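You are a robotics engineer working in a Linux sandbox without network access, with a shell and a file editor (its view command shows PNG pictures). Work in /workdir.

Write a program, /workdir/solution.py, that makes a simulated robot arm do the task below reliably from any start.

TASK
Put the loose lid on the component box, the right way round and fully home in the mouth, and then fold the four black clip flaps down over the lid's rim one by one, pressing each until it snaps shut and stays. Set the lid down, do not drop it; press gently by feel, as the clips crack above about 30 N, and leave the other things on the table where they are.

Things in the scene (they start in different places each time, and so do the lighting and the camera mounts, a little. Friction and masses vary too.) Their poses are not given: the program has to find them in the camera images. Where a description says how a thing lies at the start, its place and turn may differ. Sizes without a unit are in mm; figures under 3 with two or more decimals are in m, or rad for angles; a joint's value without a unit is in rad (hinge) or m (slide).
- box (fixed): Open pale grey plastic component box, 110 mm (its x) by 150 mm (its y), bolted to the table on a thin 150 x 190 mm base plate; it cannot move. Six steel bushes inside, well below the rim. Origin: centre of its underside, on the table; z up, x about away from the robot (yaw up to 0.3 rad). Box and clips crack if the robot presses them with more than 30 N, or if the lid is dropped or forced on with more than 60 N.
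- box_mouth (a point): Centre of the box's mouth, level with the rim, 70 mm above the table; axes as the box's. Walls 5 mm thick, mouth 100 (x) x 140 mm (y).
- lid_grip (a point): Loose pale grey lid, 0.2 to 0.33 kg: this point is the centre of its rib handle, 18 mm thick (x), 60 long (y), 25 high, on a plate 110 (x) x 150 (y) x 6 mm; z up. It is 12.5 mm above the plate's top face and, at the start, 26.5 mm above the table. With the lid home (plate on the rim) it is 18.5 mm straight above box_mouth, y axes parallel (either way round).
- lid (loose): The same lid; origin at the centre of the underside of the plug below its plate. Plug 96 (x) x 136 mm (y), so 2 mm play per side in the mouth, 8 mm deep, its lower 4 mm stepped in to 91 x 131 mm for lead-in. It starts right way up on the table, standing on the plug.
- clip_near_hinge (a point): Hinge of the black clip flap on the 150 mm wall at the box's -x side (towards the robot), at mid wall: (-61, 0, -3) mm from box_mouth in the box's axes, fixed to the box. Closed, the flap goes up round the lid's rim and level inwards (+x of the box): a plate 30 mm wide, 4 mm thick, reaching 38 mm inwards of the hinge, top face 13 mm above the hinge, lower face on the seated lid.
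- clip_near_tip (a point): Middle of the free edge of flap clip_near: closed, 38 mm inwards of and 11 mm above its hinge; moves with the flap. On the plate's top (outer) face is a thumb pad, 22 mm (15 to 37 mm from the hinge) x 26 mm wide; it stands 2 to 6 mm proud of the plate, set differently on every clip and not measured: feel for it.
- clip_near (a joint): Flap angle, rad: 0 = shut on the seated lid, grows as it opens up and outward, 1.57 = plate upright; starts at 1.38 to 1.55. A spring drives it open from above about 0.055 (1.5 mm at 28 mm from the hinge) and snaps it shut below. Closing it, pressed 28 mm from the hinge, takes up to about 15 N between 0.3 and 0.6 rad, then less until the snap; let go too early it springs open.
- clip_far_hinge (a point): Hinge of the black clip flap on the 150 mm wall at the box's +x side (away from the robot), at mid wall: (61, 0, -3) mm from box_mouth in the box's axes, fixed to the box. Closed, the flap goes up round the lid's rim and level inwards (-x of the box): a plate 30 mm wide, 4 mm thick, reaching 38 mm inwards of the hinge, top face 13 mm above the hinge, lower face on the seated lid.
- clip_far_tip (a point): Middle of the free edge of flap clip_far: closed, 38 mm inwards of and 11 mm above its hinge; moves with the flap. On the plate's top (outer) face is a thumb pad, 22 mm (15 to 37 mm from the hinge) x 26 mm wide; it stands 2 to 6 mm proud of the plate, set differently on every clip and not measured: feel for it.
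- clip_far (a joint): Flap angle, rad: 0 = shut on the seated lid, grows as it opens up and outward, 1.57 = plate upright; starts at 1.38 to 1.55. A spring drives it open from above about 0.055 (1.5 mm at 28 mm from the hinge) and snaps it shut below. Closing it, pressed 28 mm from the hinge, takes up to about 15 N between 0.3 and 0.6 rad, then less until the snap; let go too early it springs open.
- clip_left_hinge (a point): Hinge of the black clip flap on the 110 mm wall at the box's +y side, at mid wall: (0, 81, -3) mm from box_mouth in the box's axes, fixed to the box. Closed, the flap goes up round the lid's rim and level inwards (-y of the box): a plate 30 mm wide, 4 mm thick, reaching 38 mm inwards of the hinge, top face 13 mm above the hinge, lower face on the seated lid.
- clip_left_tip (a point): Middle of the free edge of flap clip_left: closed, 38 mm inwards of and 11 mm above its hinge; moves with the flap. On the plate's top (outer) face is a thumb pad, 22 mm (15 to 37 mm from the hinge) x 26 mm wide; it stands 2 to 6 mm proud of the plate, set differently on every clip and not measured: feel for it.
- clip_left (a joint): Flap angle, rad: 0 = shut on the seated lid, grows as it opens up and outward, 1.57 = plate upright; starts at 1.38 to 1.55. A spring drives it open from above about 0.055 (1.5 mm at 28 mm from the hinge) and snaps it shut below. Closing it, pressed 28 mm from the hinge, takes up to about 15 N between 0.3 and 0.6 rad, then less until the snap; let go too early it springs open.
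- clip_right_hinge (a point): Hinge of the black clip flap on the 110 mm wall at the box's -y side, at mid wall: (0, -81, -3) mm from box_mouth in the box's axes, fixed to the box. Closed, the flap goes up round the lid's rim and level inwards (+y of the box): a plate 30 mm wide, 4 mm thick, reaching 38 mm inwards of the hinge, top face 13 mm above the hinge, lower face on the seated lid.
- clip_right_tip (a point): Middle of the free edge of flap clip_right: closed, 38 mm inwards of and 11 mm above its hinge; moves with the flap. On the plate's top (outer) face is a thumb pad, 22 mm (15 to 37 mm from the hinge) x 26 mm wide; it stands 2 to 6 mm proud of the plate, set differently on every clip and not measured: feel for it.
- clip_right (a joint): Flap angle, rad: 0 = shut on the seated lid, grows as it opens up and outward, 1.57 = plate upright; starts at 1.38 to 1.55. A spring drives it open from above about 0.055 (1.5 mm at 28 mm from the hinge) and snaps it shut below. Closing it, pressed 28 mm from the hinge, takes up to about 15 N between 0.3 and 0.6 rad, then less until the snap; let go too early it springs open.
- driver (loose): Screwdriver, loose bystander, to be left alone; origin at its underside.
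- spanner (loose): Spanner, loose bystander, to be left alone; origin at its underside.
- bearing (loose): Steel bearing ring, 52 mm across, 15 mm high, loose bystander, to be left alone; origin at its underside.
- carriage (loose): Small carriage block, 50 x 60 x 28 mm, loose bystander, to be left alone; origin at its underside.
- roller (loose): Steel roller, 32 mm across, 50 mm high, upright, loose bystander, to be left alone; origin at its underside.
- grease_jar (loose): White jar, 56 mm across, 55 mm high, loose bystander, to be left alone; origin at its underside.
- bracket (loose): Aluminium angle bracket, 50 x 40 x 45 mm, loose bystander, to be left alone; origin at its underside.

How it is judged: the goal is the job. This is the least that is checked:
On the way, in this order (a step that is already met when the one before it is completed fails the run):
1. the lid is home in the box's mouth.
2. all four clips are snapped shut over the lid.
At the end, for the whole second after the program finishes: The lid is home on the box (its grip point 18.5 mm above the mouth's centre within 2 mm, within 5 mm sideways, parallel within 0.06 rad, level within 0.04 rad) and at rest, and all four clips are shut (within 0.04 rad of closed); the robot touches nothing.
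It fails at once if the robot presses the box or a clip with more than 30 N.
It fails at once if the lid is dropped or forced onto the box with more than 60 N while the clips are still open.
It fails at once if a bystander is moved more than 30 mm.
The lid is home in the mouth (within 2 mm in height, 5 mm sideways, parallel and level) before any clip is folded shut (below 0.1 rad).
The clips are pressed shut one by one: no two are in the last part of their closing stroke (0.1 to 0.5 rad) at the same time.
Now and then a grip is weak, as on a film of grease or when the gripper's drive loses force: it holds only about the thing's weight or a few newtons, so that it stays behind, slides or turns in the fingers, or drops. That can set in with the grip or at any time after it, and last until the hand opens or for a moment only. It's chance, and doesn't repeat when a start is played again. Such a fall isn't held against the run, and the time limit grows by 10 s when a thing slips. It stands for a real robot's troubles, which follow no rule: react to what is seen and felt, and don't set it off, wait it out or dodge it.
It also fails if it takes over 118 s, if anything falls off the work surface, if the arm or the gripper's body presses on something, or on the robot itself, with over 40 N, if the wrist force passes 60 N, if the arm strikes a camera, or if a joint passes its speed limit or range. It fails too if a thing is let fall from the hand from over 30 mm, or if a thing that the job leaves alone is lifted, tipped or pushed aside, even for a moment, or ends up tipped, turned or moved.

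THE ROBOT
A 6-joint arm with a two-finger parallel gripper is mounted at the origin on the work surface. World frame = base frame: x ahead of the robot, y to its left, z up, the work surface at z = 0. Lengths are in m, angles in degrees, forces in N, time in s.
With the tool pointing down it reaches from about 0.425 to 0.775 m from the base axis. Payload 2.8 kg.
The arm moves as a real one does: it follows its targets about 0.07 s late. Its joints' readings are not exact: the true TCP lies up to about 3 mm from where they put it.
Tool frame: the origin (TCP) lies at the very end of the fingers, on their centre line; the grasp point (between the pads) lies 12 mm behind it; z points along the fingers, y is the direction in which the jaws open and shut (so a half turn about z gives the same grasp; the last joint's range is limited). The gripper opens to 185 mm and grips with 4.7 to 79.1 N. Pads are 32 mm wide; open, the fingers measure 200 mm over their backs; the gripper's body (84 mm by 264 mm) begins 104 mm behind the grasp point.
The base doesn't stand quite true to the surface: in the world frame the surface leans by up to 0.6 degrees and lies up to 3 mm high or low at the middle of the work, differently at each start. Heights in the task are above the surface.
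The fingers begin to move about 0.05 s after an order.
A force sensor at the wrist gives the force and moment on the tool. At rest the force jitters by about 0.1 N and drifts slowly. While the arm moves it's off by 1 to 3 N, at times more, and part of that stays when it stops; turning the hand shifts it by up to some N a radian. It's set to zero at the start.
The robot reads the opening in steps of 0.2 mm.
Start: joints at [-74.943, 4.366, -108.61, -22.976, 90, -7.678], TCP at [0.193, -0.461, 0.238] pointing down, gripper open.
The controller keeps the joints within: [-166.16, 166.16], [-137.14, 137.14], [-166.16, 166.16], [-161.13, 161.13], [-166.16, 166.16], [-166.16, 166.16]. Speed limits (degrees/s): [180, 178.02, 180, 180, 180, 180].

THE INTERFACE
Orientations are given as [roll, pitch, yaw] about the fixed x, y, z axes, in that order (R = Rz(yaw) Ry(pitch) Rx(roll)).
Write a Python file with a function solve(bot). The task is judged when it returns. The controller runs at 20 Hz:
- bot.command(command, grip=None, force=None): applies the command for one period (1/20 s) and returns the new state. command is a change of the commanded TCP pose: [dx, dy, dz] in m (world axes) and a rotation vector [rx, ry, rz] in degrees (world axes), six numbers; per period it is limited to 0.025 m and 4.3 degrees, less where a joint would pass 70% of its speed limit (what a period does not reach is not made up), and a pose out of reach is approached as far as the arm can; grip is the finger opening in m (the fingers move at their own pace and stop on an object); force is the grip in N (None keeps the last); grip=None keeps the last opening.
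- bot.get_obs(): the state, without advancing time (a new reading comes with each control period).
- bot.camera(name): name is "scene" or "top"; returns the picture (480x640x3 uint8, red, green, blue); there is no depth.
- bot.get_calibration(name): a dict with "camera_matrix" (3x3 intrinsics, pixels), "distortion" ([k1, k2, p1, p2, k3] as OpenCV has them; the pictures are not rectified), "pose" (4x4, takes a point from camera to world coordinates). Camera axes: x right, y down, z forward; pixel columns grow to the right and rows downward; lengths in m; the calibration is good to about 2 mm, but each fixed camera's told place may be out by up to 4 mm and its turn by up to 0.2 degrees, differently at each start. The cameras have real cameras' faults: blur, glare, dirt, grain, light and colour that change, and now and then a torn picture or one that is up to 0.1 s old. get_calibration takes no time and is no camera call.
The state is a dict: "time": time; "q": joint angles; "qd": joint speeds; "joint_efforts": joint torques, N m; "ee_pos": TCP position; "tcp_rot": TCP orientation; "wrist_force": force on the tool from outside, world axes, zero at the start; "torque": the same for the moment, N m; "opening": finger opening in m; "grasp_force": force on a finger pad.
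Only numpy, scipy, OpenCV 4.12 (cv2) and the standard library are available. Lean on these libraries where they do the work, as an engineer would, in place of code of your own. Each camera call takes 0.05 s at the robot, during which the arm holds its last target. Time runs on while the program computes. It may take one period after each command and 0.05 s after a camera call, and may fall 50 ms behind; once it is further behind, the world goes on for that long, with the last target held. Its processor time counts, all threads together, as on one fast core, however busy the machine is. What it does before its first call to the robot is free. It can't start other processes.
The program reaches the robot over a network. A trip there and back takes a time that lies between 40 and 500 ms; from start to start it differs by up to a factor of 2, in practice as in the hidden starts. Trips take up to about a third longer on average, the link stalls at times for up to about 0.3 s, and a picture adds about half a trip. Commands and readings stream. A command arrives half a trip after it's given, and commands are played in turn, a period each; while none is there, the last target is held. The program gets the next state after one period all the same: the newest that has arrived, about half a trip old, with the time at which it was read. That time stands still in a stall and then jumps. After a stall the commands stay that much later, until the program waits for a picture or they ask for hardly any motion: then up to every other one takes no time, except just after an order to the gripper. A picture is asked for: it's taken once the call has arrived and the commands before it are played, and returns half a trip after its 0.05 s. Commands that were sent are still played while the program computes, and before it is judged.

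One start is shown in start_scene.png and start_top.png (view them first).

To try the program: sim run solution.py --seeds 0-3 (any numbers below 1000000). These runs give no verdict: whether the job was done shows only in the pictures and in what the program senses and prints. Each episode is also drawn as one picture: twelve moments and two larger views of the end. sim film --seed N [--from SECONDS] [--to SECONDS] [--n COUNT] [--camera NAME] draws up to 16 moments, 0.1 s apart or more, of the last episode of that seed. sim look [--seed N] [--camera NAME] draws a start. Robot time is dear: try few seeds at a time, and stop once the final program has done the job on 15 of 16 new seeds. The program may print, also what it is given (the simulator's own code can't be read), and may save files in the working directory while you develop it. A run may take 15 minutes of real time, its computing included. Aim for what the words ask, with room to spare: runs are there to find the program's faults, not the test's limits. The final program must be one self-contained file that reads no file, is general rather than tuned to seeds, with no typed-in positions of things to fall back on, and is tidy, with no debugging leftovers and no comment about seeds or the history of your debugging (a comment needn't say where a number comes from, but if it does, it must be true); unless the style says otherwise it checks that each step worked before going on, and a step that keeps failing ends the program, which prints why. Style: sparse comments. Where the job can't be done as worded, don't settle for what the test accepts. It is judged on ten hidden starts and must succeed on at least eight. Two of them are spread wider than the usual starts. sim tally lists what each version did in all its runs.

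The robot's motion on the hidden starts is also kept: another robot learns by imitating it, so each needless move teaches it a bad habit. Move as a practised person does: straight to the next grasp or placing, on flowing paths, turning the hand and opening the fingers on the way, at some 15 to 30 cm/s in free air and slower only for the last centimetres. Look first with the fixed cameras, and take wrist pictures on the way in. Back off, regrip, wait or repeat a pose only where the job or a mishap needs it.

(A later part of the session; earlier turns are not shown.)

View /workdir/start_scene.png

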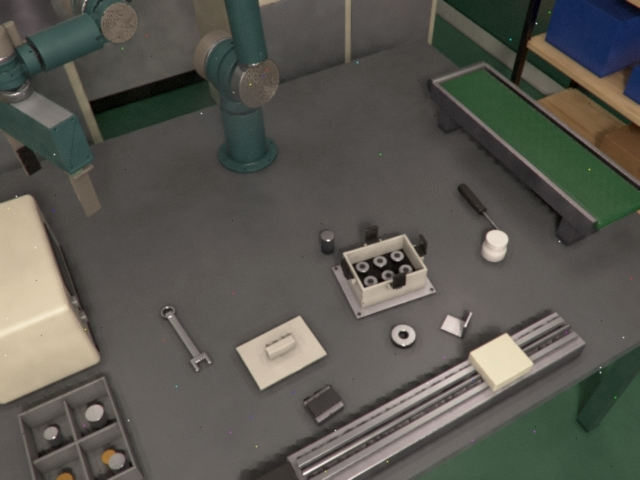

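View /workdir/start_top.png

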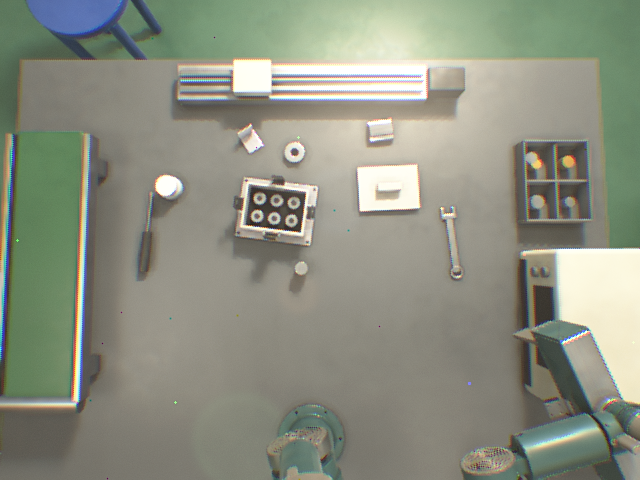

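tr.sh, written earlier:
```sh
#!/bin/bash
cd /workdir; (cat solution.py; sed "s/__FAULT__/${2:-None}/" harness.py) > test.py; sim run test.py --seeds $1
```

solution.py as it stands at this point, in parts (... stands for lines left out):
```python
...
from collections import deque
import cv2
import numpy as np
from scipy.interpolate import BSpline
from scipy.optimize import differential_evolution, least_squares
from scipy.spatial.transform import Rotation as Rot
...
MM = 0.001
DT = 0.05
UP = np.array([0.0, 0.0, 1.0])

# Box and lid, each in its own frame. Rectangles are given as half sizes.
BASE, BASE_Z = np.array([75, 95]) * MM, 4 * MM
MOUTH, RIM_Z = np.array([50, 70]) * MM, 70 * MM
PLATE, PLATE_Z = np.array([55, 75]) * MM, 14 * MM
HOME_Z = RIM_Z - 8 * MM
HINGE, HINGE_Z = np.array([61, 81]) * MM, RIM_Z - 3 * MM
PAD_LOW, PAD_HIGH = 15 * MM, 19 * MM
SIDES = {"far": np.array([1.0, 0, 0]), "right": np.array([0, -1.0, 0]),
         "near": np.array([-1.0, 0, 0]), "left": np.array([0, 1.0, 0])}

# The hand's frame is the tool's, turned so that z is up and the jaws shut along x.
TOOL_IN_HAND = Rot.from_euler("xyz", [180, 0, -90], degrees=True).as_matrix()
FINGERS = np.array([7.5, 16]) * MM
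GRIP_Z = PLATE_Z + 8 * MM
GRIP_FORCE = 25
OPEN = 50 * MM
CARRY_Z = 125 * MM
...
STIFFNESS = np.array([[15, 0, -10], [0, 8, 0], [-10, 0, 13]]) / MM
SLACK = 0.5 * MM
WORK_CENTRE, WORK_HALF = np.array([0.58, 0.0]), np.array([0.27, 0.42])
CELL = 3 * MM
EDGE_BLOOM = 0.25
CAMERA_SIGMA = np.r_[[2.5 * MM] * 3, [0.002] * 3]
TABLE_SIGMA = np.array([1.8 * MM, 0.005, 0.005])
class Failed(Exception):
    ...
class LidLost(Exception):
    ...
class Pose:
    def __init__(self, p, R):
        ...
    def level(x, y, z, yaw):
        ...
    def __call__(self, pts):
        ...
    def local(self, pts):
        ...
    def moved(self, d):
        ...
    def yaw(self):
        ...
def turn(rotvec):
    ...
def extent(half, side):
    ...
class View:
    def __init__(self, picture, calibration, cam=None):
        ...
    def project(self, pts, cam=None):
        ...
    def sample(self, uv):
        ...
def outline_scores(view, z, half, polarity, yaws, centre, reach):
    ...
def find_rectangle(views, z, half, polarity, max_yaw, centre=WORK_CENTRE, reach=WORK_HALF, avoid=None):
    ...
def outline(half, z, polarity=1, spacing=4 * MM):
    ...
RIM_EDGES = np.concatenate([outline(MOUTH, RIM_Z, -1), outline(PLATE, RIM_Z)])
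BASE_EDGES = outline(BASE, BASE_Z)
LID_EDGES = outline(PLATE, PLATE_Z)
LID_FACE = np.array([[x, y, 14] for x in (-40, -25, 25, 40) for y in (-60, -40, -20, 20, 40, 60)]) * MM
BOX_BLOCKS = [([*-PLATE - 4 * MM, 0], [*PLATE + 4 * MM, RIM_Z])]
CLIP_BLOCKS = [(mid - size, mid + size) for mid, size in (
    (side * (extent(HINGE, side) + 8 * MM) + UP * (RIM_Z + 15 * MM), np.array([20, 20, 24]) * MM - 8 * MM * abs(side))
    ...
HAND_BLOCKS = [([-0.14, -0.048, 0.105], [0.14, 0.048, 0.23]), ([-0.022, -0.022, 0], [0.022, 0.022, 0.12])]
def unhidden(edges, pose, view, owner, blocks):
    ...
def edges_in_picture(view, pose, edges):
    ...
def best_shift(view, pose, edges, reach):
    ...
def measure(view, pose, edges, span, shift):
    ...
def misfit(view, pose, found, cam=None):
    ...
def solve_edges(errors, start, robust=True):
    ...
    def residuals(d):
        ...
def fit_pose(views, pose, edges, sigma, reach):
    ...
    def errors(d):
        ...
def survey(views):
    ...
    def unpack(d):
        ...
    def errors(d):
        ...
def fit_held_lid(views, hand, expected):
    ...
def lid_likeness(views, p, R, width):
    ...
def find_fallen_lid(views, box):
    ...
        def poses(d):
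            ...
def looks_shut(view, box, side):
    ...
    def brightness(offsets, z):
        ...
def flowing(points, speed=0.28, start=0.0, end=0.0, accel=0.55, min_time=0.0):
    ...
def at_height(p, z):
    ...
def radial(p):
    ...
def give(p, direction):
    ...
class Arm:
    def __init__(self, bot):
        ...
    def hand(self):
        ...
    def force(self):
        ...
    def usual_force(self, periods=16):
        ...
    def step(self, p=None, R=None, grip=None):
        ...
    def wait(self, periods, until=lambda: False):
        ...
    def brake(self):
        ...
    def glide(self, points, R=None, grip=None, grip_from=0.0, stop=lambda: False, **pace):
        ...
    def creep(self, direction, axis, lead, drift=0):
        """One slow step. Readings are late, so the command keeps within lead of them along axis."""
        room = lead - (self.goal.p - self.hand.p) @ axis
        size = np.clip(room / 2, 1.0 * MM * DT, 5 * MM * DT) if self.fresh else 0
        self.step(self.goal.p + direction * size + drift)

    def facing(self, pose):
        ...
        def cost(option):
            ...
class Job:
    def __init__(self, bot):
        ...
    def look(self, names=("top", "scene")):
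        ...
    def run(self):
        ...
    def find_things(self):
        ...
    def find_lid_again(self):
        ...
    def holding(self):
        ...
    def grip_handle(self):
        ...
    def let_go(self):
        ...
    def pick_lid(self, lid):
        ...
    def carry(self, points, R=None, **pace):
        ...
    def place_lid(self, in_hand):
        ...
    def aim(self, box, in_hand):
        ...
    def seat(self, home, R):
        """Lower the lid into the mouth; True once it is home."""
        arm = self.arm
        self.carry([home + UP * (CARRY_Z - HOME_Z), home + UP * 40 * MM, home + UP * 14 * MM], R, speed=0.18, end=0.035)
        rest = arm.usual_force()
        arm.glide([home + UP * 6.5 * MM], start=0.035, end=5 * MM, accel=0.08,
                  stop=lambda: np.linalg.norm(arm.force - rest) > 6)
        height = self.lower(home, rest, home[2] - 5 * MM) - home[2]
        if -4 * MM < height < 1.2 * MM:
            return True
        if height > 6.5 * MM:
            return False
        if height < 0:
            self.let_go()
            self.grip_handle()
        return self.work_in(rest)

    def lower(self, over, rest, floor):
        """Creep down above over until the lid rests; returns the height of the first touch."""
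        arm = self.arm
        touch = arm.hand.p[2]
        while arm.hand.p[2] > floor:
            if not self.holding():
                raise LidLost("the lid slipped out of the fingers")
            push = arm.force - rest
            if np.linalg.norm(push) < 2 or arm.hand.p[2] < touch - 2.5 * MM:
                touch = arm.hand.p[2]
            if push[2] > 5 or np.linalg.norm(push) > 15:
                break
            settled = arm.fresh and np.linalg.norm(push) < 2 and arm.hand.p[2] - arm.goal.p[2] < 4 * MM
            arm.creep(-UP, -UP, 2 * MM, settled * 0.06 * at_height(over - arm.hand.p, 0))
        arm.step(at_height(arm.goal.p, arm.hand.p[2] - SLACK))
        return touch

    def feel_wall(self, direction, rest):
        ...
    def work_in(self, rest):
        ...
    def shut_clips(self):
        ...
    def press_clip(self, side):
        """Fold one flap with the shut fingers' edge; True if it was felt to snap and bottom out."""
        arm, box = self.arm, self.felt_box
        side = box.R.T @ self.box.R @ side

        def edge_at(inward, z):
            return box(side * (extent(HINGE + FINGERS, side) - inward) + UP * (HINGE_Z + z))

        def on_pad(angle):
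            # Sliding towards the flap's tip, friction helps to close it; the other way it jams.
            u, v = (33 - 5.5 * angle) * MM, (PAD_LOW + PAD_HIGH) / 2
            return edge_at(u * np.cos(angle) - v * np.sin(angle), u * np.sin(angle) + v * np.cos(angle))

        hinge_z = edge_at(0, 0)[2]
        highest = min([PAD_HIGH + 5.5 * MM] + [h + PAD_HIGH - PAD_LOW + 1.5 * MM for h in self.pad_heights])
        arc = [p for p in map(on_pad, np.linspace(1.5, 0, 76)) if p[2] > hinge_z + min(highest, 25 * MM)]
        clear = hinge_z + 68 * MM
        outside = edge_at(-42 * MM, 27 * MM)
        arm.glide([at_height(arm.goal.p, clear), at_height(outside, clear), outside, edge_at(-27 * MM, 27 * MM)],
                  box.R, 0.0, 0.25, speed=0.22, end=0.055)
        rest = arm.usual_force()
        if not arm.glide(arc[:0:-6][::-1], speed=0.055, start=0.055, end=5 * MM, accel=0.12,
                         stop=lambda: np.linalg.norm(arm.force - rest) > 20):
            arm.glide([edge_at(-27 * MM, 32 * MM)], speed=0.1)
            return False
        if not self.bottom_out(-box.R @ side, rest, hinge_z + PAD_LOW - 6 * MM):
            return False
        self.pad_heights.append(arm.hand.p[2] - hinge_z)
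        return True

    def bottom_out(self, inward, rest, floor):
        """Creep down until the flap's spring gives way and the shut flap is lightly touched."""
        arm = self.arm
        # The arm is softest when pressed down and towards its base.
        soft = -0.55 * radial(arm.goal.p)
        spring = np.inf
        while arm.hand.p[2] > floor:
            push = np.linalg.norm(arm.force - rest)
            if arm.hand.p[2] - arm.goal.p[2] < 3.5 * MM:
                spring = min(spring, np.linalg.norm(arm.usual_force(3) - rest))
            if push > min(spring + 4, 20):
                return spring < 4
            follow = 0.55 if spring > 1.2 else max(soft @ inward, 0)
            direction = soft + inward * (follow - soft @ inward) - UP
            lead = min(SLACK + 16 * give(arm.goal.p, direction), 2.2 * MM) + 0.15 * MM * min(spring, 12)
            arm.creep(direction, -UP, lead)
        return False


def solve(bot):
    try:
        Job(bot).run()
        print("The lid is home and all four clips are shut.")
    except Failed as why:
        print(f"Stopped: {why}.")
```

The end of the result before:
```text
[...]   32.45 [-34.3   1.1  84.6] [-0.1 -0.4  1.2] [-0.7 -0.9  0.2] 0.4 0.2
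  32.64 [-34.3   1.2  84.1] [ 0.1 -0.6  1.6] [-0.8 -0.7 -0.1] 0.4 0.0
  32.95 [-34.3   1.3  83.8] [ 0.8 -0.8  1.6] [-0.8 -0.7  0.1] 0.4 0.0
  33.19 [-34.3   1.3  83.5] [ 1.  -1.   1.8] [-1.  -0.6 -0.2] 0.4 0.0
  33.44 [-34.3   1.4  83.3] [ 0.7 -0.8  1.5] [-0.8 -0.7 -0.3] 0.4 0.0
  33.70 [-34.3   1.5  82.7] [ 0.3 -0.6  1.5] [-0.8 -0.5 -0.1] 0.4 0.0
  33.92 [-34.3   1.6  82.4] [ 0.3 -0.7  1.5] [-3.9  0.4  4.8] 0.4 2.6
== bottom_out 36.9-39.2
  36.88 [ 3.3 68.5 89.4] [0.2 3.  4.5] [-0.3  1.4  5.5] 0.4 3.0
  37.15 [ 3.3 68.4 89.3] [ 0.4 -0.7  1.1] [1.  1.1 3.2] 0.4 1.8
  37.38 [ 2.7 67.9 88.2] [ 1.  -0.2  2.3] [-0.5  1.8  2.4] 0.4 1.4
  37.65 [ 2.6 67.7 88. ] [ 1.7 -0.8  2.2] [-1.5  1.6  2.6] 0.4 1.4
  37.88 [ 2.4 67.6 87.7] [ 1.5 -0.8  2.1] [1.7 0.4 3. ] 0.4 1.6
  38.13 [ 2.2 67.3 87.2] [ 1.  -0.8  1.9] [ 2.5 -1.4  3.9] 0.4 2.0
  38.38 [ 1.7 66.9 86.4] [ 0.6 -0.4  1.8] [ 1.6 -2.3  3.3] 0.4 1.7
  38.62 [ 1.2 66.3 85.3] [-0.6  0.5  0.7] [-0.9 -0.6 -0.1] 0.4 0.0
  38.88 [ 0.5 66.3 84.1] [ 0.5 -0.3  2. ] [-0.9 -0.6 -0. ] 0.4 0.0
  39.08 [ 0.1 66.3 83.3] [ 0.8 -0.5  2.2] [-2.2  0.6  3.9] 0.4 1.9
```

```bash
cd /workdir; python3 - <<'E'
s=open('solution.py').read()
a=s.index('    def bottom_out');b=s.index('def solve(bot)')
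s=s[:a]+'''    def press_until_snap(self, inward, rest, floor):
        """Creep on until the flap snaps away from the fingers or is felt to lie on the lid."""
        arm = self.arm
        direction = 0.75 * inward - UP
        safe_lead = SLACK + 15 * give(arm.goal.p, direction)
        begin = arm.goal.p[2] + 3 * MM
        least, loaded_at = np.inf, None
        while arm.hand.p[2] > floor:
            z, load = arm.hand.p[2], 2 * arm.obs["grasp_force"]
            if load > 0.25:
                loaded_at = z
            if z < begin or arm.goal.p[2] < begin - 4 * MM:
                least = min(least, load)
                if loaded_at is None:
                    return False
                if z < min(loaded_at, begin) - 0.6 * MM or load > least + 7:
                    return True
            if np.linalg.norm(arm.force - rest) > 20:
                return False
            # While the spring still pushes back, the hard stop is at least the snap's travel away.
            springy = 0.25 < load < least + 3
            arm.creep(direction, -UP, safe_lead + springy * SNAP_TRAVEL)
        return False


'''+s[b:]
s=s.replace('self.bottom_out(','self.press_until_snap(').replace("PAD_LOW, PAD_HIGH = 15 * MM, 19 * MM\n","PAD_LOW, PAD_HIGH = 15 * MM, 19 * MM\nSNAP_TRAVEL = 1.2 * MM\n")
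s=s.replace("h + PAD_HIGH - PAD_LOW + 1.5 * MM","h + PAD_HIGH - PAD_LOW").replace("True if it was felt to snap and bottom out","True if it was felt to snap")
s=s.replace("arm.creep(-UP, -UP, 2 * MM, settled","arm.creep(-UP, -UP, 2.5 * MM, settled").replace("1.0 * MM * DT, 5 * MM * DT","1.0 * MM * DT, 6 * MM * DT")
s=s.replace("home + UP * 6.5 * MM], start","home + UP * 6 * MM], start")
open('solution.py','w').write(s)
E
sed -i 's/bottom_out/press_until_snap/' harness.py; ./tr.sh 4-11 | grep -v drawn
```

```text
seed 4: ran (33.37 s, 0.34 s of it while the program computed)
  peaks (forces smoothed over 0.04 s; joint_speed as a share of its limit): {'wrist_N': 14.58, 'joint_speed': 0.26}
  printed:
      survey box [542.04 123.82  -0.46] -15 lid [553.62 -90.21  -1.29] -11 [0.85 0.98 1.   1.  ]
      fit_held_lid [6.06 0.35 0.35] [0.01 0.02 0.12] [1.   0.89]
      lower touch 0.34 end [0.7  0.69 0.16] t=13.4
    DONE
      pads [23.9  23.05 23.24 19.94] [['l', 10, 55], ['p', 8, 20], ['p', 7, 26], ['p', 5, 23], ['p', 8, 40]] file 54204
seed 5: ran (35.24 s, 0.3 s of it while the program computed)
  peaks (forces smoothed over 0.04 s; joint_speed as a share of its limit): {'wrist_N': 12.03, 'joint_speed': 0.27}
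  printed:
      survey box [505.88 137.55  -0.41] 12 lid [614.07 -39.87  -2.29] 12 [0.78 0.97 1.   1.  ]
      fit_held_lid [-1.54 -0.04 -0.6 ] [-0.2  -0.03  0.1 ] [1.   0.97]
      lower touch 0.64 end [0.73 0.33 0.23] t=12.6
    DONE
      pads [19.58 19.23 18.8  19.82] [['l', 12, 55], ['p', 6, 30], ['p', 5, 40], ['p', 5, 46], ['p', 7, 43]] file 50588
seed 6: ran (33.52 s, 0.51 s of it while the program computed)
  peaks (forces smoothed over 0.04 s; joint_speed as a share of its limit): {'wrist_N': 11.38, 'joint_speed': 0.24}
  printed:
      survey box [ 514.82 -211.2    -0.56] 7 lid [669.48 128.54  -1.49] -24 [0.79 0.87 1.   1.  ]
      fit_held_lid [ 2.26  0.65 -7.14] [ 4.16 -0.01  0.11] [1.   0.69]
      lower touch -1.07 end [ 0.94  0.08 -1.61] t=13.4
    DONE
      pads [21.54 22.81 20.17 22.  ] [['l', 6, 56], ['p', 7, 28], ['p', 9, 25], ['p', 9, 36], ['p', 4, 26]] file 51481
seed 7: ran (43.82 s, 0.74 s of it while the program computed)
  peaks (forces smoothed over 0.04 s; joint_speed as a share of its limit): {'wrist_N': 6.2, 'joint_speed': 0.3}
  printed:
      survey box [ 478.81 -210.52   -1.88] -9 lid [571.26  85.64  -0.65] -4 [0.89 1.   1.   1.  ]
    the lid slipped out of the fingers; looking for the lid
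      find_fallen_lid [ 34.08 305.97  -0.3 ] [0.01 0.66 6.04] 0.93 t=10.1
      fit_held_lid [ 3.69  0.1  -0.75] [-0.04 -0.01  0.15] [1.   0.86]
      lower touch -1.65 end [ 0.59 -0.14 -2.09] t=21.2
    DONE
      pads [20.37 20.52 19.73 20.93] [['l', 4, 65], ['p', 5, 28], ['p', 7, 36], ['p', 7, 46], ['p', 6, 47]] file 47880
seed 8: ran (35.5 s, 1.17 s of it while the program computed)
  peaks (forces smoothed over 0.04 s; joint_speed as a share of its limit): {'wrist_N': 7.75, 'joint_speed': 0.29}
  printed:
      survey box [559.22 100.31  -2.13] 10 lid [ 586.95 -118.54   -2.41] -8 [0.5  0.98 1.   1.  ]
      survey box [559.2  100.31  -2.17] 10 lid [ 586.94 -118.55   -2.44] -8 [0.52 0.98 1.   1.  ]
      survey box [559.12 100.44  -2.29] 10 lid [ 586.75 -118.52   -2.61] -8 [0.85 0.98 1.   1.  ]
      fit_held_lid [-0.09 -0.03 -1.31] [-0.23  0.02  0.07] [0.97 1.  ]
      lower touch -0.34 end [ 0.73  0.52 -0.77] t=15.1
    DONE
      pads [21.92 20.27 19.81 20.88] [['l', 8, 51], ['p', 9, 25], ['p', 4, 31], ['p', 4, 39], ['p', 8, 24]] file 55911
seed 9: ran (44.27 s, 2.21 s of it while the program computed)
  peaks (forces smoothed over 0.04 s; joint_speed as a share of its limit): {'wrist_N': 6.24, 'joint_speed': 0.7}
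  printed:
      survey box [ 455.08 -237.35   -0.56] 9 lid [491.37 205.63   0.44] 29 [0.57 1.   0.98 1.  ]
    no firm grip on the handle; looking for the lid
      find_fallen_lid [109.04 430.94   0.13] [-0.14 -1.19 19.38] 0.95 t=13.4
    no firm grip on the handle; looking for the lid
      find_fallen_lid [109.06 430.94   0.17] [-0.18 -1.12 19.47] 0.95 t=22.7
    no firm grip on the handle; looking for the lid
      find_fallen_lid [109.08 430.89   0.18] [-0.17 -1.09 19.41] 0.95 t=29.2
    no firm grip on the handle; looking for the lid
      find_fallen_lid [108.98 431.05   0.02] [-0.16 -1.09 19.44] 0.94 t=35.8
    no firm grip on the handle; looking for the lid
      find_fallen_lid [108.99 430.97   0.05] [-0.14 -0.99 19.38] 0.95 t=42.4
    STOPPED the lid could not be brought home in five tries
      pads [] [] file 45508
seed 10: ran (31.96 s, 0.4 s of it while the program computed)
  peaks (forces smoothed over 0.04 s; joint_speed as a share of its limit): {'wrist_N': 10.17, 'joint_speed': 0.31}
  printed:
      survey box [596.48 123.71  -0.77] -12 lid [ 659.1  -112.71   -2.48] 33 [0.77 0.95 1.   1.  ]
      fit_held_lid [-1.28  0.93 -1.11] [-0.23 -0.03 -0.03] [1.  0.7]
      lower touch 0.30 end [ 0.51  0.27 -0.34] t=11.6
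    DONE
      pads [22.69 21.38 22.37 18.35] [['l', 9, 48], ['p', 5, 18], ['p', 5, 27], ['p', 5, 21], ['p', 7, 56]] file 59648
seed 11: ran (4.71 s, 1.04 s of it while the program computed)
  peaks (forces smoothed over 0.04 s; joint_speed as a share of its limit): {'wrist_N': 0.03, 'joint_speed': 0.0}
  printed:
      survey box [585.92 179.28  -1.24] -16 lid [ 551.7  -228.21   -0.51] -38 [0.29 0.96 1.   1.  ]
      survey box [616.   165.    -0.28] -16 lid [ 552.35 -228.63   -0.08] -38 [0.37 0.42 0.97 1.  ]
      survey box [616.   165.    -0.33] -16 lid [ 552.31 -228.71   -0.27] -38 [0.38 0.43 0.96 1.  ]
    STOPPED the box and the lid were not both found in the pictures
      pads [] [] file 61599
8 run
```

```bash
cd /workdir; python3 - <<'E'
import pickle,cv2
from solution import *
np.set_printoptions(precision=0,suppress=True,linewidth=200)
log,pics,cal,cams,box=pickle.load(open('data/r45508.pkl','rb'))
for t,p,o in log[:330:6]: print(t,'%.1f'%o['time'],p*1e3,o['ee_pos']*1e3,o['tcp_rot'],o['q'],o['qd'])
rows=[]
for f in('61599','55911','45508'):
    log,pics,cal,cams,box=pickle.load(open('data/r%s.pkl'%f,'rb'))
    row=[pics[0][2][:,:,::-1]]
    for i in(0,1):
        v=View(pics[i][2],cal[pics[i][1]]);u=v.project(box[0]+[0,0,.04])
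        row.append(cv2.resize(cv2.getRectSubPix(pics[i][2][:,:,::-1].copy(),(130,130),tuple(u)),(480,480),interpolation=cv2.INTER_CUBIC))
    rows.append(np.hstack(row))
cv2.imwrite('z.png',np.vstack(rows))
E
```

View /workdir/z.png

```text
pick_lid 1.2 [ 195. -459.  238.] [ 193. -461.  238.] [-180.    0.  -67.] [ -75.    4. -109.  -23.   90.   -8.] [-0. -0. -0. -0. -0. -0.]
pick_lid 1.5 [ 208. -447.  237.] [ 193. -461.  238.] [-180.    0.  -67.] [ -75.    4. -109.  -23.   90.   -8.] [ 1. -0.  0.  0.  0.  2.]
pick_lid 1.8 [ 242. -413.  235.] [ 202. -454.  239.] [180.  -0. -70.] [ -74.    4. -109.  -23.   90.   -4.] [ 7. -4. -5. -1. -0. 25.]
pick_lid 2.1 [ 286. -367.  232.] [ 231. -426.  237.] [-180.   -0.  -77.] [ -69.    2. -112.  -24.   90.    8.] [ 20.  -8. -10.  -2.  -0.  53.]
pick_lid 2.4 [ 329. -318.  228.] [ 280. -375.  234.] [-180.   -0.  -91.] [ -61.   -0. -115.  -24.   90.   29.] [25. -5. -8. -2. -0. 72.]
pick_lid 2.8 [ 369. -268.  225.] [ 324. -326.  231.] [ 180.    0. -107.] [ -54.   -1. -116.  -25.   90.   53.] [26. -2. -4. -2.  0. 83.]
pick_lid 3.0 [ 406. -216.  222.] [ 363. -278.  228.] [ 180.    0. -124.] [ -46.   -2. -117.  -26.   90.   78.] [24. -0. -1. -2. -0. 80.]
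pick_lid 3.3 [ 439. -160.  219.] [ 398. -230.  227.] [-180.    0. -142.] [ -38.   -1. -117.  -26.   90.  104.] [27.  3.  0. -2. -0. 92.]
pick_lid 3.6 [ 466. -102.  216.] [ 431. -172.  220.] [ 180.   -0. -163.] [ -30.    0. -117.  -27.   90.  133.] [27.  5.  3. -2. -0. 93.]
pick_lid 3.9 [484. -40. 212.] [ 456. -121.  217.] [180.  -0. 180.] [ -23.    2. -116.  -27.   90.  157.] [26.  6.  4. -2. -0. 90.]
pick_lid 4.2 [490.  24. 209.] [ 445. -133.  214.] [176.   1. 167.] [ -27.    0. -118.  -28.   94.  166.] [-22. -11. -14.  -2.  10.   0.]
pick_lid 4.5 [490.  88. 204.] [ 406. -155.  212.] [173.   2. 159.] [ -35.   -5. -124.  -29.   98.  166.] [-28. -26. -27.  -1.  14.  -0.]
pick_lid 4.8 [491. 151. 192.] [ 350. -158.  209.] [169.   3. 151.] [ -43.  -15. -133.  -29.  101.  166.] [-23. -34. -28.   6.  11.   0.]
pick_lid 5.2 [491. 198. 168.] [ 302. -138.  200.] [166.   3. 145.] [ -49.  -26. -142.  -26.  104.  166.] [-13. -38. -26.  12.   7.  -0.]
pick_lid 5.4 [491. 205. 132.] [ 273. -108.  180.] [165.   4. 143.] [ -51.  -35. -149.  -24.  106.  166.] [ -1. -19. -24.  -0.   3.   0.]
pick_lid 5.7 [491. 205.  76.] [267. -98. 150.] [164.   4. 143.] [ -51.  -34. -156.  -32.  106.  166.] [  0.  27. -28. -57.   0.   0.]
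pick_lid 6.0 [491. 206.  41.] [265. -97. 101.] [164.   3. 143.] [ -51.  -17. -166.  -57.  106.  166.] [ -4.  48.   0. -41.   4.  -6.]
pick_lid 6.3 [491. 206.  25.] [ 272. -109.   88.] [164.   2. 143.] [ -51.   -7. -166.  -66.  106.  165.] [ -1.  27.  -0. -23.  -1.  -2.]
grip_handle 6.6 [491. 206.  22.] [ 275. -115.   80.] [164.   1. 143.] [ -52.   -2. -166.  -71.  106.  164.] [ -1.  14.  -0. -12.  -1.  -1.]
grip_handle 6.9 [491. 206.  22.] [ 276. -118.   76.] [164.   1. 143.] [ -52.    0. -166.  -73.  106.  164.] [-0.  1.  0. -2. -0. -0.]
grip_handle 7.2 [491. 206.  22.] [ 275. -118.   76.] [164.   1. 143.] [ -52.    0. -166.  -73.  106.  164.] [-0. -0.  0. -0. -0. -0.]
grip_handle 7.5 [491. 206.  22.] [ 275. -118.   76.] [164.   1. 143.] [ -52.    0. -166.  -73.  106.  164.] [-0. -0. -0. -0.  0.  0.]
grip_handle 7.8 [491. 206.  22.] [ 275. -118.   76.] [164.   1. 143.] [ -52.    0. -166.  -73.  106.  164.] [-0.  0. -0.  0.  0.  0.]
find_lid_again 8.1 [491. 206.  26.] [ 275. -118.   76.] [164.   1. 143.] [ -52.    0. -166.  -73.  106.  164.] [-0.  0.  0. -0.  0. -0.]
find_lid_again 8.4 [491. 206.  36.] [ 271. -113.   74.] [164.   0. 145.] [ -52.   -1. -166.  -70.  106.  163.] [  0. -12.   8.  23.  -1. -14.]
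find_lid_again 8.7 [491. 206.  54.] [ 270. -114.   83.] [163.   0. 152.] [ -51.   -7. -161.  -58.  105.  156.] [  3. -20.  20.  47.  -3. -31.]
find_lid_again 9.0 [489. 209.  78.] [ 270. -114.   96.] [163.   0. 163.] [ -50.  -11. -155.  -44.  104.  146.] [  6. -14.  25.  49.  -6. -41.]
find_lid_again 9.3 [486. 213. 108.] [ 269. -113.  118.] [163.   0. 179.] [ -48.  -15. -147.  -30.  102.  132.] [ 10.  -8.  28.  46.  -9. -47.]
find_lid_again 9.6 [481. 222. 139.] [ 267. -110.  145.] [ 163.    1. -164.] [ -45.  -17. -139.  -17.   99.  119.] [ 13.  -6.  28.  41. -12. -49.]
find_lid_again 9.9 [473. 234. 167.] [ 263. -104.  175.] [ 163.    1. -145.] [ -40.  -18. -131.   -7.   95.  104.] [ 16.  -5.  23.  32. -13. -49.]
find_lid_again 10.2 [462. 250. 191.] [255. -92. 209.] [ 163.    1. -122.] [ -34.  -21. -124.    3.   90.   87.] [ 18.  -9.  15.  24. -13. -46.]
find_lid_again 10.5 [449. 271. 211.] [246. -78. 233.] [ 163.    1. -103.] [ -29.  -24. -121.    9.   87.   75.] [ 20. -12.   9.  19. -11. -40.]
find_lid_again 10.8 [434. 294. 226.] [234. -60. 254.] [163.   1. -87.] [ -23.  -27. -119.   14.   84.   64.] [ 21. -14.   5.  15.  -8. -32.]
find_lid_again 11.1 [418. 319. 235.] [219. -36. 271.] [163.   1. -72.] [ -16.  -32. -118.   19.   82.   56.] [ 22. -13.   3.  13.  -5. -19.]
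find_lid_again 11.4 [405. 339. 238.] [203. -11. 282.] [163.   1. -61.] [  -9.  -36. -117.   23.   81.   53.] [ 21. -10.   2.  11.  -1.  -4.]
find_lid_again 11.7 [395. 354. 240.] [190.   8. 287.] [163.   1. -57.] [  -4.  -38. -116.   25.   81.   53.] [16. -5.  4.  9.  1.  9.]
find_lid_again 12.1 [389. 363. 240.] [180.  27. 292.] [164.   1. -56.] [  -0.  -39. -115.   28.   82.   57.] [11. -2.  2.  5.  3. 10.]
find_lid_again 12.3 [387. 366. 240.] [175.  37. 293.] [164.   1. -56.] [   2.  -39. -115.   29.   82.   59.] [ 6. -1.  1.  3.  2.  6.]
pick_lid 13.9 [391. 360. 239.] [171.  42. 293.] [164.   1. -56.] [   3.  -39. -115.   29.   83.   60.] [-0. -0. -0. -0.  0. -0.]
pick_lid 14.2 [416. 319. 229.] [172.  41. 294.] [164.   1. -56.] [   3.  -39. -115.   29.   83.   60.] [ -7.  -0.   0.  -5.  -2. -15.]
pick_lid 14.5 [459. 250. 212.] [192.  11. 289.] [165.   1. -52.] [  -3.  -39. -117.   24.   81.   50.] [-34.   6. -15. -30. -11. -50.]
pick_lid 14.8 [486. 207. 175.] [235. -57. 273.] [165.   0. -46.] [ -15.  -35. -122.   10.   77.   32.] [-36.  22. -16. -52.  -8. -57.]
pick_lid 15.1 [490. 205.  96.] [ 268. -108.  249.] [165.   0. -41.] [ -22.  -28. -128.   -5.   76.   20.] [-13.  19. -31. -58.  -2. -31.]
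pick_lid 15.4 [491. 205.  42.] [ 277. -119.  183.] [165.  -0. -37.] [ -23.  -22. -141.  -25.   76.   15.] [ -0.  34. -54. -89.  -0.  -6.]
pick_lid 15.6 [491. 205.  26.] [ 276. -119.  114.] [165.   0. -37.] [ -23.   -9. -153.  -50.   76.   15.] [  0.  48. -27. -74.  -0.   0.]
grip_handle 15.9 [491. 205.  23.] [ 277. -119.   85.] [165.   0. -37.] [ -23.    1. -157.  -64.   76.   15.] [  0.  18.  -7. -26.   0.   0.]
grip_handle 16.3 [491. 205.  23.] [ 276. -118.   77.] [165.   0. -37.] [ -23.    4. -159.  -68.   76.   15.] [ 0.  0. -1. -1. -0.  0.]
grip_handle 16.6 [491. 205.  23.] [ 275. -118.   76.] [165.   0. -37.] [ -23.    4. -159.  -69.   76.   15.] [ 0.  0. -0. -0. -0.  0.]
grip_handle 16.9 [491. 205.  23.] [ 275. -118.   76.] [165.   0. -37.] [ -23.    4. -159.  -69.   75.   15.] [-0.  0. -0.  0. -0.  0.]
grip_handle 17.2 [491. 205.  23.] [ 275. -118.   76.] [165.   0. -37.] [ -23.    4. -159.  -69.   75.   15.] [-0.  0. -0. -0. -0. -0.]
find_lid_again 17.5 [491. 205.  26.] [ 275. -118.   76.] [165.   0. -37.] [ -23.    4. -159.  -69.   75.   15.] [-0. -0. -0. -0. -0. -0.]
find_lid_again 17.8 [491. 206.  37.] [ 274. -117.   77.] [165.   1. -35.] [ -22.    4. -159.  -69.   75.   13.] [  1.  -2.  -4.  -4.  -1. -14.]
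find_lid_again 18.0 [491. 206.  54.] [ 274. -117.   83.] [165.   1. -30.] [ -22.    2. -160.  -70.   75.    8.] [  1.  -8.  -5.  -5.  -1. -28.]
find_lid_again 18.3 [489. 208.  78.] [ 274. -117.   97.] [165.   0. -19.] [ -22.   -1. -162.  -71.   75.   -3.] [  0. -16.  -7.  -3.  -0. -46.]
find_lid_again 18.7 [486. 213. 109.] [ 274. -115.  123.] [164.   0.  -1.] [ -22.   -9. -164.  -70.   75.  -22.] [ -4. -32.  -4.  13.   5. -62.]
```

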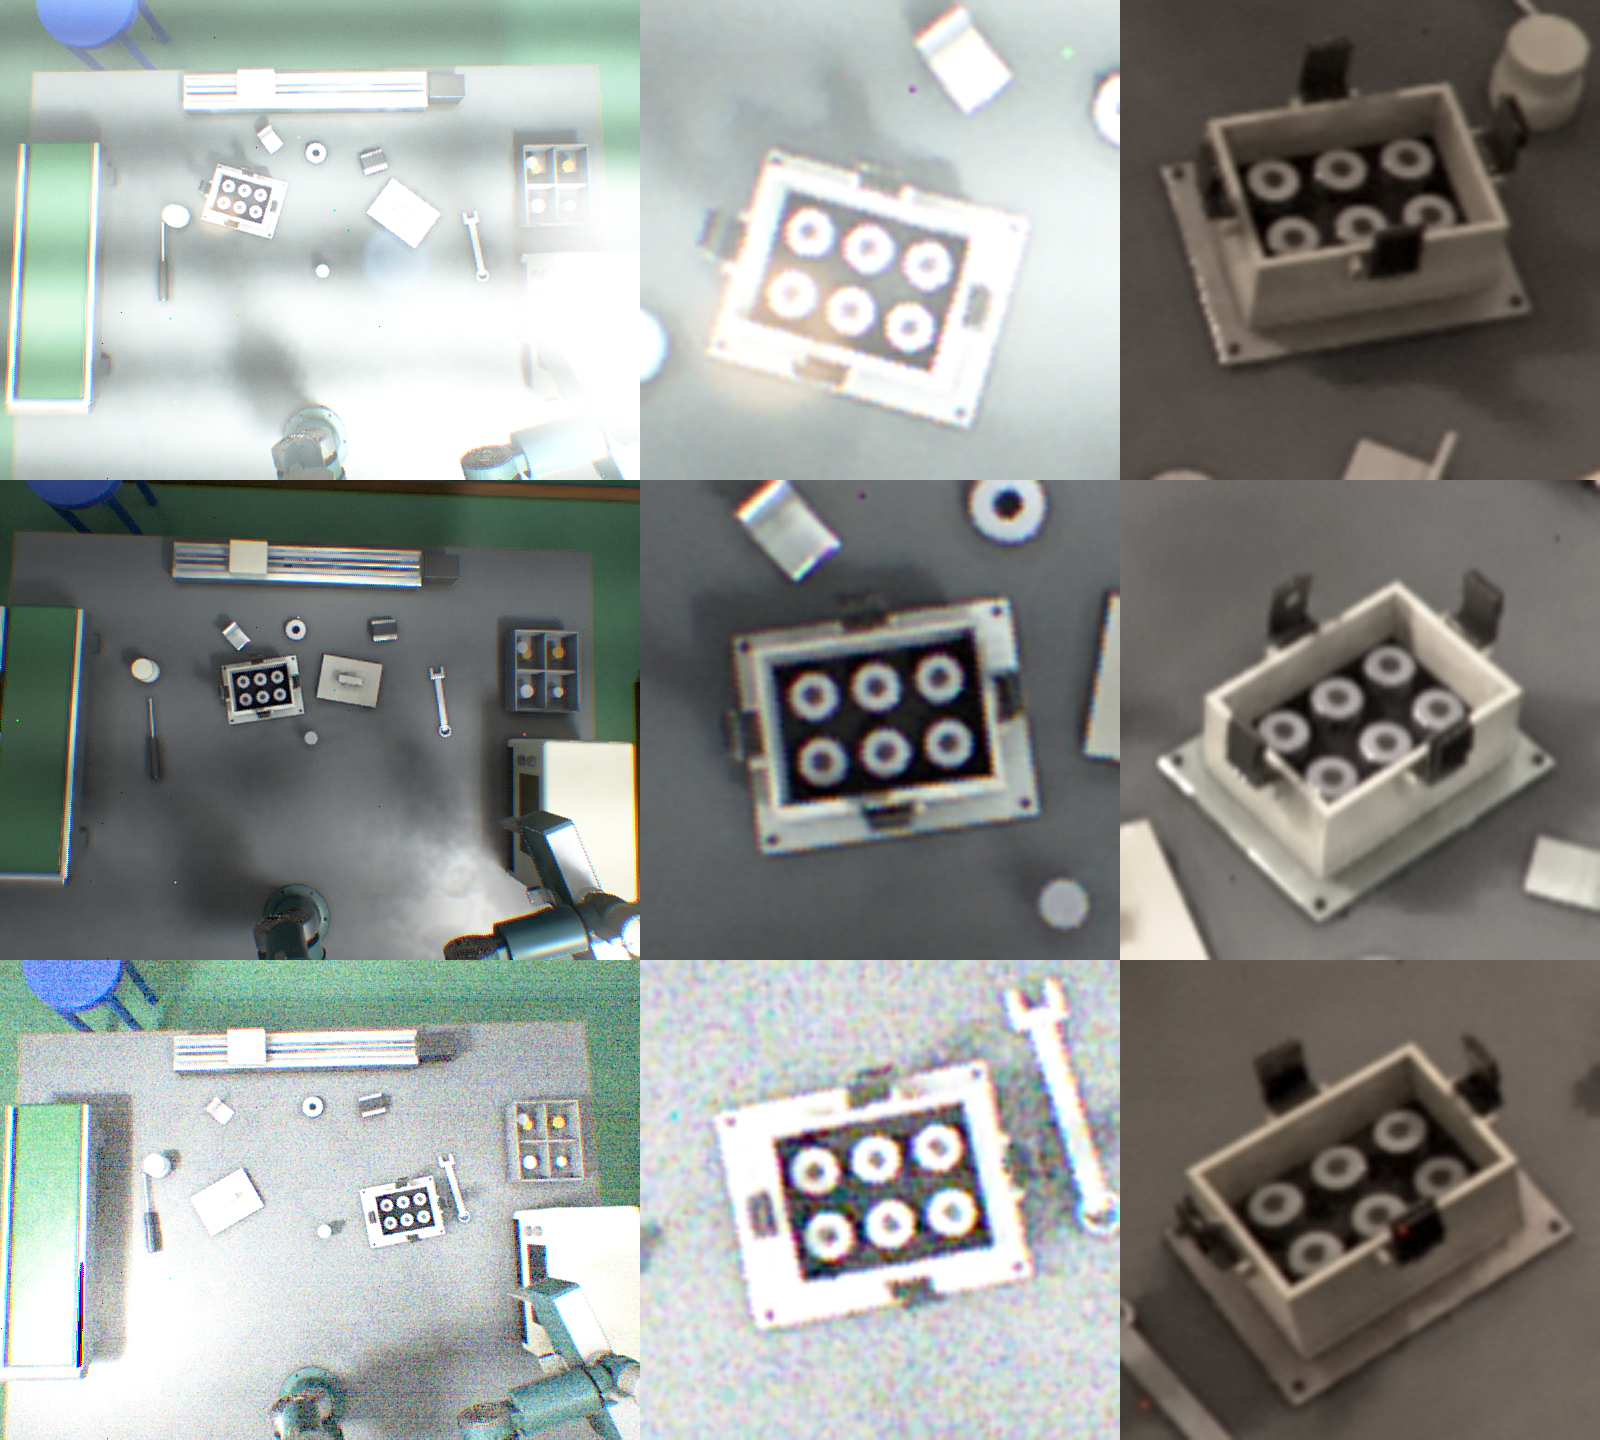

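```bash
cd /workdir; cat > sets.py <<'E'
import pickle,glob
def starts():
    out=[]
    for f in sorted(glob.glob('data/s*.pkl')):
        d=pickle.load(open(f,'rb'))
        for k in range(2): out.append((f,[d['top'][k],d['scene'][k]],[d['top_cal'],d['scene_cal']]))
    for f in sorted(glob.glob('data/r*.pkl')):
        log,pics,cal,cams,box=pickle.load(open(f,'rb'))
        P=[p[2] for p in pics if p[0]=='find_things']
        for k in range(0,len(P),2): out.append((f,P[k:k+2],[cal['top'],cal['scene']]))
    return out
E
cat > t8.py <<'E'
from solution import *
from sets import *
np.set_printoptions(precision=2,suppress=True,linewidth=200)
def rings(p):
    rows=[]
    for i in(-.5,.5):
        for j in(-1,0,1):
            for a in np.arange(16)*np.pi/8:
                d=np.array([np.cos(a),np.sin(a),0]); rows.append([np.array([i*p[0]+p[4],j*p[1]+p[5],p[2]])*MM+d*p[3]*MM,d])
    return np.array(rows)
W=[([s[0]*.0525-.0025-.0525*abs(s[1]),s[1]*.0725-.0025-.0725*abs(s[0]),0],[s[0]*.0525+.0025+.0525*abs(s[1]),s[1]*.0725+.0025+.0725*abs(s[0]),.072]) for s in SIDES.values()]
R=[]
for f,P,C in starts()[::2]:
    V=[View(p,c) for p,c in zip(P,C)]
    cams,box,lid,sh=survey(V)
    if sh.min()<.7: continue
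    for v,c in zip(V,cams): v.cam=c
    best=None
    for z0 in(22,28,34,40):
        p=np.array([42,42,z0,15,0,0.])
        for span in(3,2,1.5,1.25):
            E=rings(p);F=[]
            for v in V:
                e=unhidden(E,box,v,box,W+CLIP_BLOCKS);pts,uv,n=measure(v,box,e,span,0)
                F.append((np.array([np.abs(E[:,0]-q).sum(1).argmin() for q in pts]),uv,n))
            r=least_squares(lambda p:np.concatenate([misfit(v,box,(rings(p)[i,0],uv,n)) for v,(i,uv,n) in zip(V,F)]),p,loss='cauchy',f_scale=.4);p=r.x
        k=(np.abs(r.fun)<.6).sum()
        if best is None or k>best[0]: best=(k,p)
    print(f,(box.p[1]*1e3).round(),*best);R.append(best[1])
print(np.mean(R,0),np.std(R,0))
Q=[];X=[]
for f in glob.glob('data/r*.pkl'):
    for t,p,o in pickle.load(open(f,'rb'))[0][::10]:
        if abs(o['q'][4]-90)<1 and abs(abs(o['tcp_rot'][0])-180)<1: Q.append(np.radians(o['q']));X.append(o['ee_pos'])
Q=np.array(Q);X=np.array(X);r=X[:,0]*np.cos(Q[:,0])+X[:,1]*np.sin(Q[:,0])
for sg in(1,-1):
    a=Q[:,1];b=a+sg*Q[:,2]
    for y in(r,X[:,2]):
        A=np.c_[np.sin(a),np.cos(a),np.sin(b),np.cos(b),a*0+1];c=np.linalg.lstsq(A,y,rcond=None)[0];print(sg,c*1e3,(A@c-y).std()*1e3)
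E
python3 t8.py
```

```text
data/s0_106.pkl -188.0 172 [43.8  42.03 45.12 14.34  0.12 -0.21]
data/s1_262.pkl 208.0 165 [43.8  42.05 44.93 14.33  0.08 -0.11]
data/s2_227.pkl 212.0 161 [43.81 42.08 46.17 14.71  0.17 -0.4 ]
data/s3_193.pkl -166.0 182 [44.06 42.18 44.93 14.26 -0.03 -0.04]
data/s4_210.pkl -211.0 177 [43.82 42.21 45.09 14.34  0.05  0.01]
data/s5_230.pkl 124.0 168 [43.99 41.98 45.48 14.47  0.17 -0.15]
data/s6_484.pkl 138.0 170 [43.76 41.93 45.65 14.28  0.18 -0.54]
data/s7_440.pkl -211.0 168 [43.79 42.12 45.51 14.33  0.    0.08]
data/r50588.pkl 138.0 171 [43.7  41.88 45.67 14.25  0.17 -0.54]
data/r52015.pkl -188.0 171 [43.86 42.06 45.1  14.38  0.15 -0.17]
data/r54204.pkl 124.0 168 [44.01 41.99 45.58 14.48  0.21 -0.15]
data/r55911.pkl 100.0 166 [44.02 41.99 45.03 14.54  0.1   0.01]
data/r61269.pkl -166.0 182 [44.07 42.17 44.92 14.26 -0.03 -0.03]
[43.89 42.05 45.32 14.38  0.1  -0.17] [0.12 0.1  0.37 0.13 0.08 0.2 ]
1 [ 53.74 255.02  46.   200.42 333.99] 3.412169032272954
1 [-399.24  444.81   38.    196.47  -95.37] 4.259018225024165
-1 [364.67   4.24 276.53   1.07 209.19] 1.2119162431441872
-1 [  0.56 367.15  -0.72 278.29 -18.47] 0.9146454786916449
```

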